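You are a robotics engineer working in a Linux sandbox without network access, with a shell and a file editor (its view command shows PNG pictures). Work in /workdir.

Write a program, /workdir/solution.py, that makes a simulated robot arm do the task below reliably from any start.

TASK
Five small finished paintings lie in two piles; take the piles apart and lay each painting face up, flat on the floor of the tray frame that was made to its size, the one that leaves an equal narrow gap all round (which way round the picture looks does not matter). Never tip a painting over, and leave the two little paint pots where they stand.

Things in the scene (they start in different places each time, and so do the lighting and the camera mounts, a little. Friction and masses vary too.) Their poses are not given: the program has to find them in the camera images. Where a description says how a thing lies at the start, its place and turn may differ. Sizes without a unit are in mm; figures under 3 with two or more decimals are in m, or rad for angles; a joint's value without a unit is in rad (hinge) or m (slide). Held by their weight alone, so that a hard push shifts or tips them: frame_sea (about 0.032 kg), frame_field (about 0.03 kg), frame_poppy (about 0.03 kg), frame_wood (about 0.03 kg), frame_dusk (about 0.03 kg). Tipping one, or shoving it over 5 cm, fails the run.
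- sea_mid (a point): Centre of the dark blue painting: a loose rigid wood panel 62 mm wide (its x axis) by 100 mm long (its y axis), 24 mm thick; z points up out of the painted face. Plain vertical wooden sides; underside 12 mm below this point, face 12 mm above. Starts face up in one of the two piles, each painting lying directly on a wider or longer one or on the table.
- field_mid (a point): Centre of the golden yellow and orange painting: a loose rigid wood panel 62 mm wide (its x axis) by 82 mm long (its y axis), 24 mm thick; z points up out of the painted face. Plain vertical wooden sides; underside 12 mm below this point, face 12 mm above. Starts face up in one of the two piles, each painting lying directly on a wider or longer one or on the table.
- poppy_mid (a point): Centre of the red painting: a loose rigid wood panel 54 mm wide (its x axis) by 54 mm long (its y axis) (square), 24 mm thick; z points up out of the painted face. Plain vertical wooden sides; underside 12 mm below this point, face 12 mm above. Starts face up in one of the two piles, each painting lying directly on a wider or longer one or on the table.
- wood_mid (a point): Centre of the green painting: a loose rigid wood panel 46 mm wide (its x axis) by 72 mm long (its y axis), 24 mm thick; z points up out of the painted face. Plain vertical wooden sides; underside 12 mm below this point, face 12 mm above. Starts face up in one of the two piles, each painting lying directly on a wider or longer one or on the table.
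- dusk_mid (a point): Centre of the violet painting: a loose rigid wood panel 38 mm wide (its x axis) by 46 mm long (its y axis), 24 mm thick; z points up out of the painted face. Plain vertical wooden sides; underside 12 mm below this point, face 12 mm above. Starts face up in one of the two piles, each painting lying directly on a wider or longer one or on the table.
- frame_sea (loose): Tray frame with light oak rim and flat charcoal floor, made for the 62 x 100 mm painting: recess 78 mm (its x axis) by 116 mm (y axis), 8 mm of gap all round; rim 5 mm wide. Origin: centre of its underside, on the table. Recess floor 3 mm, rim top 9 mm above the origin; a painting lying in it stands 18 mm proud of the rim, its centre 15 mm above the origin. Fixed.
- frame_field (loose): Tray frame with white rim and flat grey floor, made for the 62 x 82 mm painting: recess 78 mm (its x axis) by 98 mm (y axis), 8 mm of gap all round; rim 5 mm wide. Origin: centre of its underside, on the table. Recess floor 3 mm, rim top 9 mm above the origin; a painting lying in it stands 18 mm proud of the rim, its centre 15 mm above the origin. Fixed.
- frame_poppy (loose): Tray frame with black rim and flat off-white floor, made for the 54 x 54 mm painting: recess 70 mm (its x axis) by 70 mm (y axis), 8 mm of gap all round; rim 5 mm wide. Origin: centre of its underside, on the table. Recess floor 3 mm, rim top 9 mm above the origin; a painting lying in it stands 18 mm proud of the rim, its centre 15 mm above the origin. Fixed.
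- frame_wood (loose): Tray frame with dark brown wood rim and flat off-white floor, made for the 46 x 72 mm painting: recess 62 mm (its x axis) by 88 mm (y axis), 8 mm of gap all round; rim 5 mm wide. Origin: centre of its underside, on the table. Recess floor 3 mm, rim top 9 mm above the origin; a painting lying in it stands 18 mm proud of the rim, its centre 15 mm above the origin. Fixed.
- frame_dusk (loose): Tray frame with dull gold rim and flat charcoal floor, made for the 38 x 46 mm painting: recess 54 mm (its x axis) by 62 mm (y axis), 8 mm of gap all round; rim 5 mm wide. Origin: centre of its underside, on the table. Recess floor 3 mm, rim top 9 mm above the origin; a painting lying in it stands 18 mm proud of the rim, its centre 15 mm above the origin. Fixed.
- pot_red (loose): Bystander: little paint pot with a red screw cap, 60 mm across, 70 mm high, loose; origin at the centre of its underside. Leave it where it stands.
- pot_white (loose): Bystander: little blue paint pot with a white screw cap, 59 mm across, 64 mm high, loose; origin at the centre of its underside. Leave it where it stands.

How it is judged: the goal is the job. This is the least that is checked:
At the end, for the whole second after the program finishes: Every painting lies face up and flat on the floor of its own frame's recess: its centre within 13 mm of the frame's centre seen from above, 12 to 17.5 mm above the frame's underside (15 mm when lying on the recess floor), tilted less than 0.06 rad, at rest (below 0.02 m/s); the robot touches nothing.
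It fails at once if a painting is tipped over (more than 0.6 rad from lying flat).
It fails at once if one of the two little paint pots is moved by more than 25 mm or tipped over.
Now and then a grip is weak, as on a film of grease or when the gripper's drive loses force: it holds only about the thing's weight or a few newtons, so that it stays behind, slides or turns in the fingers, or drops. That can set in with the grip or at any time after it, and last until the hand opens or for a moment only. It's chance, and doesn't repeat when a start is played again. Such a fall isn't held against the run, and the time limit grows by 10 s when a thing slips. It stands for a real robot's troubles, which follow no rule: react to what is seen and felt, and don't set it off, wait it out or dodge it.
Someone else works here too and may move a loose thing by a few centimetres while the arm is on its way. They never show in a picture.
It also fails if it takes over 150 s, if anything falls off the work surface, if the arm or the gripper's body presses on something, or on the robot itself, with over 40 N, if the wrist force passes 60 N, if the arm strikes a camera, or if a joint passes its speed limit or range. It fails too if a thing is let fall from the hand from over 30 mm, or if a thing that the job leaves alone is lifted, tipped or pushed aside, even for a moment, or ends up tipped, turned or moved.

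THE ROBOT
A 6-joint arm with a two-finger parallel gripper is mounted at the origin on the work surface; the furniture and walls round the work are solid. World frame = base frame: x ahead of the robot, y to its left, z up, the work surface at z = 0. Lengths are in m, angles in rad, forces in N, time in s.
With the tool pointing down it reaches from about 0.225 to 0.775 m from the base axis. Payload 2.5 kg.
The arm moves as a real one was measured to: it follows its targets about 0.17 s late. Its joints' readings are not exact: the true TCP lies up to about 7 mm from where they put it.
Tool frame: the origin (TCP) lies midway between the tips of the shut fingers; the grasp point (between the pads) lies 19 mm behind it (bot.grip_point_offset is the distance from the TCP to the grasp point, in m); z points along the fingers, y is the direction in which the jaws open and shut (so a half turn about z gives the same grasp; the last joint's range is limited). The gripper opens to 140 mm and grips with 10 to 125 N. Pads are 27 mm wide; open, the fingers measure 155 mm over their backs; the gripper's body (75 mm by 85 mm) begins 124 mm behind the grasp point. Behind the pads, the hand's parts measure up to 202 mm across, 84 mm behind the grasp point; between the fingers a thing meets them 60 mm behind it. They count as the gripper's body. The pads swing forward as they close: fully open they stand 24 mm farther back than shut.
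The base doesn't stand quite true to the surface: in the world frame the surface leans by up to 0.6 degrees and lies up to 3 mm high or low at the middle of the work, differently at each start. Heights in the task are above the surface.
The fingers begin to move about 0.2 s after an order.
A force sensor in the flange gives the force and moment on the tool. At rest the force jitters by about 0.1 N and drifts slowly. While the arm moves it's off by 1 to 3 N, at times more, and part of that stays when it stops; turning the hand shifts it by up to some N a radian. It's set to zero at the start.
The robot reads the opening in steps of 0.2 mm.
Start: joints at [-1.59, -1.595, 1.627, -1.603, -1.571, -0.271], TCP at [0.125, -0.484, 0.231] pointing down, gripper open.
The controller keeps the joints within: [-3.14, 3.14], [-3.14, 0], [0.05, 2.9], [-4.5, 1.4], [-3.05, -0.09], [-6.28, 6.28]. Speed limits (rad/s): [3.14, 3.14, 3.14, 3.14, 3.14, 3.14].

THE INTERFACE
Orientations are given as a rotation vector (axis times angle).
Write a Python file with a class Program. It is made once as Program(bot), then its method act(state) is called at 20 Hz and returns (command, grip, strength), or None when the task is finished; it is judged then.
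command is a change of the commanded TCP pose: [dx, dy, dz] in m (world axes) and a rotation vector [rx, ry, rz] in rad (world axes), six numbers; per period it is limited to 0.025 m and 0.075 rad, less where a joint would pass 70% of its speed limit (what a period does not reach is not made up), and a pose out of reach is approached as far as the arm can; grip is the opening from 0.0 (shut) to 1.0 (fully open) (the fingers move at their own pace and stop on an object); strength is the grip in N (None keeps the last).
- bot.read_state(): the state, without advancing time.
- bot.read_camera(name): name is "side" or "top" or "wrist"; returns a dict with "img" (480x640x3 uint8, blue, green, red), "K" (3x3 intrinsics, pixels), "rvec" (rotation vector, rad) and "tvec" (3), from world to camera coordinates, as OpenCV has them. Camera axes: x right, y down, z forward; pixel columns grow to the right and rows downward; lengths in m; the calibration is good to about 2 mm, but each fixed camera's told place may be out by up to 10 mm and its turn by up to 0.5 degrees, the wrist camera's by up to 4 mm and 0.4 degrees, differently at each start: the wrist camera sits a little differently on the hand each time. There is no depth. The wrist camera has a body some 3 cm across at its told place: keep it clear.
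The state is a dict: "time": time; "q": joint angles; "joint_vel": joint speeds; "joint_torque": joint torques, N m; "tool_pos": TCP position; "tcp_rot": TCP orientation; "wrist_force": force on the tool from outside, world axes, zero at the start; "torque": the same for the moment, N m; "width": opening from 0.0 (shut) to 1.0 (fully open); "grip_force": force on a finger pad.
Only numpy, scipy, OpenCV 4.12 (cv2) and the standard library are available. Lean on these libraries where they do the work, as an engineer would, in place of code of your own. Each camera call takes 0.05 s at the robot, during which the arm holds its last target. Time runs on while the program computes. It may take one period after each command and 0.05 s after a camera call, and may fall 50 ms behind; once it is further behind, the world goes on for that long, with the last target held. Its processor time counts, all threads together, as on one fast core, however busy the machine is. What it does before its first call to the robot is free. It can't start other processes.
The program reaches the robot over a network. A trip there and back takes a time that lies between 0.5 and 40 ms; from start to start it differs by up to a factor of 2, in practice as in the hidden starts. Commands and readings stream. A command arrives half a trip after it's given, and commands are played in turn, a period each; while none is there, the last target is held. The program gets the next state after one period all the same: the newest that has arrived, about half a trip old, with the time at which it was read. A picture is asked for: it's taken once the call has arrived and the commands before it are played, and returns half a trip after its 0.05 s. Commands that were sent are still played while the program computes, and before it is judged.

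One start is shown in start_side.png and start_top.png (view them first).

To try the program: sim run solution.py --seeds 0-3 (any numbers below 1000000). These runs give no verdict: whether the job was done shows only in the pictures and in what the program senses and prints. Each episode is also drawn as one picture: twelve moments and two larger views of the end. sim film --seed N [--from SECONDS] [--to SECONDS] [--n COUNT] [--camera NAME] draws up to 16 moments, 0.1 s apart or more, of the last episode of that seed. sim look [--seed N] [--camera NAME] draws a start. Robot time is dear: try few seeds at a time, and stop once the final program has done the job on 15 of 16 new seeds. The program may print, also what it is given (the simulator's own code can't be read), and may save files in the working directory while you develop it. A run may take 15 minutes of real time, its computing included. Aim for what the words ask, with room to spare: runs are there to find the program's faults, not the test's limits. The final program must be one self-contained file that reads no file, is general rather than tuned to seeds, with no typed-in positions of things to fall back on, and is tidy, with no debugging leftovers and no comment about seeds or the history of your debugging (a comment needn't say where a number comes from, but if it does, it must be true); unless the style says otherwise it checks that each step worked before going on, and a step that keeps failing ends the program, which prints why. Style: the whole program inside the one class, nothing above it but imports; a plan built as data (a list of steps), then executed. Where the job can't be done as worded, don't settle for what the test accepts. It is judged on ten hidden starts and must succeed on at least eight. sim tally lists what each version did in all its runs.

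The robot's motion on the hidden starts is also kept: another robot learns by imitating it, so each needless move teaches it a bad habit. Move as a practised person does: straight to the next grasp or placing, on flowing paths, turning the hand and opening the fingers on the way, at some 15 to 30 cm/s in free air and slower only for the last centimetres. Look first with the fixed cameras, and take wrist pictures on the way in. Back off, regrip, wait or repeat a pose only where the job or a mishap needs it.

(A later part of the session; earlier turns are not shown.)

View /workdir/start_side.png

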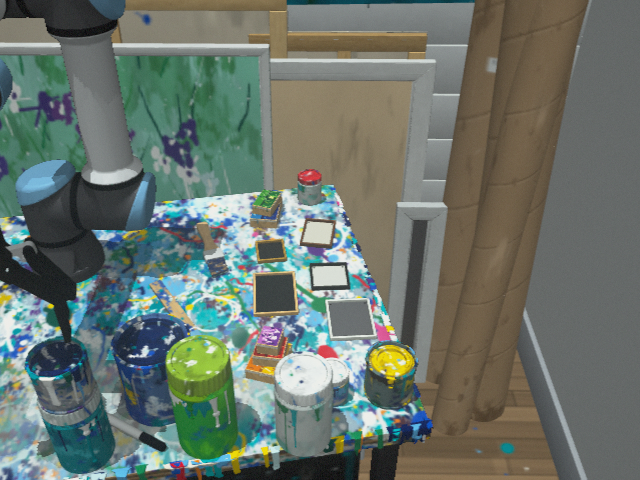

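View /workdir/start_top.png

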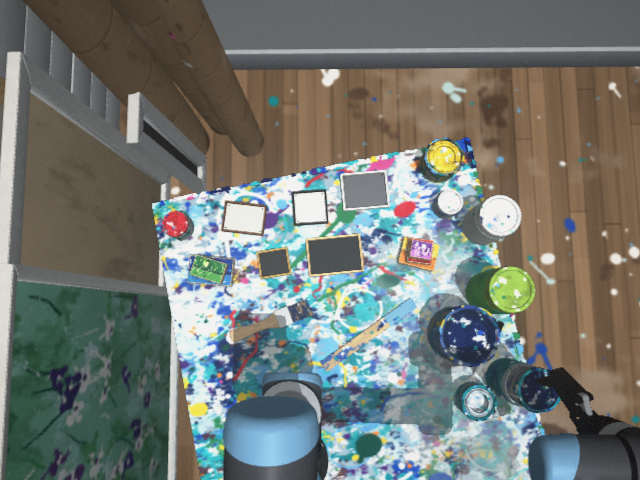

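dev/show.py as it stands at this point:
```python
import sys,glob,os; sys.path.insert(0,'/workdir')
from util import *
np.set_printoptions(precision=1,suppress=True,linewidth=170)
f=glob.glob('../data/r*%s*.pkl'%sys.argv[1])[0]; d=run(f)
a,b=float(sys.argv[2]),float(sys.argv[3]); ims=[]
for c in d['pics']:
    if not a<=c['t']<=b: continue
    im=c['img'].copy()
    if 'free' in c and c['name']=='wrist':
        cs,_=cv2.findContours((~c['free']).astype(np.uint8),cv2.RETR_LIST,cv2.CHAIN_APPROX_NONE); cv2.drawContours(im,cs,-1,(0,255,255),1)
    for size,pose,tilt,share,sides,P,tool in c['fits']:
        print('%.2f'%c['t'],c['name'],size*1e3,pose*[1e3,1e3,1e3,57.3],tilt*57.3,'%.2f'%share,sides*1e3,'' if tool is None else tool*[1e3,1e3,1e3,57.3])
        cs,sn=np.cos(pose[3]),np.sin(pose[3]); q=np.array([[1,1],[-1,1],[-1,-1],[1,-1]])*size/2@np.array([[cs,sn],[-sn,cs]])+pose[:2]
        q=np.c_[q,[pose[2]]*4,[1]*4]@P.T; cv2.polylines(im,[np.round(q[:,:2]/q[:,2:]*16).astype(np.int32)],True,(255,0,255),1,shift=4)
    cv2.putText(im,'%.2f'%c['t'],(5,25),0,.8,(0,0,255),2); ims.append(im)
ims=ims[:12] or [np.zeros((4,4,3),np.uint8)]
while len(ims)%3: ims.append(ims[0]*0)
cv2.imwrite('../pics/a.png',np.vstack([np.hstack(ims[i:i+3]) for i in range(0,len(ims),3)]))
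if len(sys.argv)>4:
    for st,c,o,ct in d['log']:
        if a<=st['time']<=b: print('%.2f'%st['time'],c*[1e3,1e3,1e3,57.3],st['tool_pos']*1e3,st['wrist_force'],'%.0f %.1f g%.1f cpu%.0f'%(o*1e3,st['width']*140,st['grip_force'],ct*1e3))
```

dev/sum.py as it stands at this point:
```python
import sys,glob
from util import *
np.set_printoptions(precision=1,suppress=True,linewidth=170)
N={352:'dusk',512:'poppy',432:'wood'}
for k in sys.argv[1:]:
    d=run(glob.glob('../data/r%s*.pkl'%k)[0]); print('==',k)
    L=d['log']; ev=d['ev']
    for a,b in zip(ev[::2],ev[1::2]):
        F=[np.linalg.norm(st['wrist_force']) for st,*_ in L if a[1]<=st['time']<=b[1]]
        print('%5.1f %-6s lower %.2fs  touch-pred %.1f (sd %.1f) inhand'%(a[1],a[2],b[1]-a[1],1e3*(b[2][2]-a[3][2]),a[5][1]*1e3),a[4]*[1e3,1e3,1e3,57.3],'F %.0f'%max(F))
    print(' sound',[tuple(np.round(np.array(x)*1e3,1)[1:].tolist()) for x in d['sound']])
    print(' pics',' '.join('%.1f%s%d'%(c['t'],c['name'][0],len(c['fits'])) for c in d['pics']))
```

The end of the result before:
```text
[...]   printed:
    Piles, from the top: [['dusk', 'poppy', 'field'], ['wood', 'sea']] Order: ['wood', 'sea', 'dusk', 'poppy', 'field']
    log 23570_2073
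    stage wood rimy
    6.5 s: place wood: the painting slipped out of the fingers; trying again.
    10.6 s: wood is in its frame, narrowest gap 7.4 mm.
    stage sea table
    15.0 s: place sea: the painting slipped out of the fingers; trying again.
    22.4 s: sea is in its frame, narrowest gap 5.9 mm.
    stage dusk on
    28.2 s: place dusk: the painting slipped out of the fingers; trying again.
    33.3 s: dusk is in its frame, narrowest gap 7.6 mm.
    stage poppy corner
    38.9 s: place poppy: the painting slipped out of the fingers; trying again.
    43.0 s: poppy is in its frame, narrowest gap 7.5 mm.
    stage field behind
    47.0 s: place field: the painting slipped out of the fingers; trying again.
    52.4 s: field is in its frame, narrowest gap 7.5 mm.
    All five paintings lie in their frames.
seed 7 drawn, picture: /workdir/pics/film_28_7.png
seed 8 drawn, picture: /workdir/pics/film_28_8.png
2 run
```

```bash
cd /workdir/dev; python3 show.py 23570_2073 14.9 23 | cut -c1-140; cp ../pics/a.png ../pics/b.png; python3 show.py 23571_2071 13 19 | cut -c1-140; python3 sum.py 23570_2073
```

View /workdir/pics/a.png

View /workdir/pics/b.png

```text
15.57 wrist [59.2 97.2] [ 419.3 -203.6   32.2   27.3] [ 7.8 -3.5] 0.97 [92.5 92.5 45.  55. ] [ 417.2 -195.7   60.9   28.7]
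15.57 wrist [59.2 97.2] [ 419.3 -203.7   32.9   27.3] [ 7.3 -5.1] 0.99 [92.5 92.5 52.5 55. ] [ 417.2 -195.7   60.9   28.7]
15.57 wrist [59.2 97.2] [ 417.8 -207.7   68.8   27.1] [ 2.1 -2.2] 0.45 [82.5  0.   2.5 47.5] [ 417.2 -195.7   60.9   28.7]
16.31 wrist [59.2 97.2] [ 419.2 -203.8   32.5   27.3] [ 8.  -4.3] 0.97 [92.5 92.5 47.5 55. ] [ 418.9 -201.9   75.5   27.6]
17.18 top [ 78. 116.] [426.6  55.4   6.   -7.5] [-0.  0.] 1.00 [112.5 112.5  72.5  72.5] 
19.10 wrist [59.2 97.2] [429.9  55.2  54.1  -6.6] [5.6 3.8] 0.90 [92.5 92.5 25.  55. ] [430.   54.8  39.9  -6.9]
19.10 wrist [ 78. 116.] [438.2  66.3   6.1  -6.8] [ 0. -0.] 0.88 [32.5  0.   0.   5. ] [430.   54.8  39.9  -6.9]
19.10 wrist [ 78. 116.] [434.3  32.5   6.1 -11.6] [-0.  0.] 0.61 [42.5 15.   0.  50. ] [430.   54.8  39.9  -6.9]
19.23 wrist [59.2 97.2] [429.9  57.8  47.9  -7. ] [5.6 3.8] 0.92 [92.5 92.5 30.  55. ] [429.9  57.5  33.5  -7.3]
19.23 wrist [ 78. 116.] [439.   66.7   6.1  -7.9] [ 0. -0.] 0.89 [35.   0.   0.   7.5] [429.9  57.5  33.5  -7.3]
19.23 wrist [ 78. 116.] [434.5  35.2   6.  -12.5] [-0. -0.] 0.54 [35. 10.  0. 50.] [429.9  57.5  33.5  -7.3]
20.09 wrist [59.2 97.2] [436.3 103.4  84.7  -7.4] [5.6 3.7] 0.90 [92.5 92.5 25.  55. ] [436.3 103.   70.4  -7.8]
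20.09 wrist [ 78. 116.] [438.5  66.3   6.2  -7.4] [-0. -0.] 0.86 [90.  42.5  0.  52.5] [436.3 103.   70.4  -7.8]
20.76 wrist [59.2 97.2] [437.9  71.9  50.3  -7.7] [ 6.9 -0.9] 0.93 [92.5 92.5 35.  55. ] [438.2  71.4  35.9  -7.8]
20.76 wrist [ 78. 116.] [439.3  72.3   6.2  -7.4] [-0. -0.] 1.00 [47.5  7.5  0.  72.5] [438.2  71.4  35.9  -7.8]
21.13 wrist [59.2 97.2] [438.8  68.9  47.4  -7.3] [5.8 3.8] 0.90 [92.5 92.5 25.  55. ] [438.9  68.6  33.3  -7.6]
21.13 wrist [ 78. 116.] [439.8  72.6   6.2  -7.6] [-0. -0.] 1.00 [30.   5.   0.  72.5] [438.9  68.6  33.3  -7.6]
22.15 top [35.2 43.2] [425.  215.2  72.   12.8] [-0.  0.] 1.00 [37.5 37.5 30.  30. ] 
22.37 wrist [59.2 97.2] [440.4  74.5  27.2  -7.5] [ 0.6 -1.2] 1.00 [92.5 92.5 55.  55. ] [439.8  72.2  18.9  -8. ]
22.37 wrist [ 78. 116.] [439.3  72.5   6.2  -7.4] [-0.  0.] 1.00 [55.  45.   5.  72.5] [439.8  72.2  18.9  -8. ]
13.30 top [62. 88.] [566.8 101.8   6.  -11. ] [ 0. -0.] 1.00 [82.5 82.5 57.5 57.5] 
16.08 wrist [43.2 69.2] [424.7  80.   34.3   3.8] [  1.9 -11.2] 0.50 [20.  47.5 35.   0. ] [426.4  72.2  65.6   6.9]
16.08 wrist [43.2 69.2] [442.7  77.8  75.8 -84.5] [ 7.9 -5.2] 0.72 [35.  32.5  0.  37.5] [426.4  72.2  65.6   6.9]
16.08 wrist [43.2 69.2] [443.1  77.2  77.9 -84.3] [ 7.5 -6.1] 0.69 [30.  32.5  0.  37.5] [426.4  72.2  65.6   6.9]
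17.14 wrist [43.2 69.2] [426.2  85.9  40.1   8.1] [-18.6  -0.7] 0.78 [60. 60. 35.  5.] [422.8 107.8 146.6   6.9]
17.14 wrist [43.2 69.2] [426.5  84.2  40.9   7.9] [-13.9  -1.5] 0.72 [55.  57.5 35.   0. ] [422.8 107.8 146.6   6.9]
17.14 wrist [43.2 69.2] [425.2  94.6  39.4   7.7] [-11.2  -3.9] 0.68 [50.  52.5  0.  37.5] [422.8 107.8 146.6   6.9]
18.02 wrist [43.2 69.2] [425.6  92.9  37.1   8.1] [-15.7  -2.1] 0.76 [57.5 60.   0.  37.5] [419.3 129.6 152.6   6.9]
18.02 wrist [43.2 69.2] [426.6  86.   39.5   8.1] [-16.7  -0.9] 0.76 [57.5 57.5 35.   5. ] [419.3 129.6 152.6   6.9]
18.02 wrist [43.2 69.2] [425.6  93.3  37.6   8.1] [-13.7  -1.8] 0.72 [55.  55.   0.  37.5] [419.3 129.6 152.6   6.9]
18.02 wrist [43.2 69.2] [426.7  86.2  39.3   7.9] [-17.4   0.8] 0.78 [60. 60. 35.  5.] [418.5 134.2 150.4   6.9]
18.02 wrist [43.2 69.2] [426.7  85.9  39.6   8. ] [-16.8   0.6] 0.76 [57.5 57.5 35.   5. ] [418.5 134.2 150.4   6.9]
18.02 wrist [43.2 69.2] [425.6  93.1  37.7   8.4] [-13.6  -1.2] 0.72 [55.  55.   0.  37.5] [418.5 134.2 150.4   6.9]
== 23570_2073
  9.6 wood   lower 1.04s  touch-pred 2.4 (sd 1.9) inhand [-0.  -0.2 13.9 -0.3] F 19
 21.1 sea    lower 1.23s  touch-pred 1.2 (sd 2.7) inhand [-0.1  0.4 14.1  0.4] F 3
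 32.1 dusk   lower 1.23s  touch-pred -0.8 (sd 1.6) inhand [ 0.  -0.2 13.5  0.2] F 14
 42.1 poppy  lower 0.89s  touch-pred 2.2 (sd 0.9) inhand [-0.  -0.2 14.2 -0.4] F 26
 51.6 field  lower 0.82s  touch-pred 3.0 (sd 0.6) inhand [ 0.   0.2 14.1 -0.1] F 25
 sound [(-283.2, -2.9, 2.5), (-283.0, -1.2, 2.5), (-232.0, 0.7, 1.0), (-286.1, -2.1, 2.5), (-285.7, 0.3, 2.5), (221.4, -1.5, 2.5), (86.2, -0.9, 1.0), (220.0, 0.5, 2.5), (-157.6, 1.5, 1.0), (220.8, 2.7, 2.5), (-53.1, 2.9, 1.0)]
 pics 0.0w0 0.0t5 2.4w2 3.2w1 3.9t1 7.0w3 7.6w1 8.4t2 9.6w2 10.4t2 10.6w2 11.5w1 12.0w1 12.7t1 15.6w3 16.3w1 17.2t1 19.1w3 19.2w3 20.1w2 20.8w2 21.1w2 22.1t1 22.4w2 23.7w1 24.4t1 28.7w3 29.2w1 30.1t1 32.1w2 33.1t1 33.3w2 34.9w1 35.5t1 39.5w3 40.0w1 40.9t2 42.1w2 42.8t1 43.0w2 45.3w1 46.0t1 47.6w3 48.6w1 49.4t1 51.0w3 51.6w2 52.4w2 53.1t2
```

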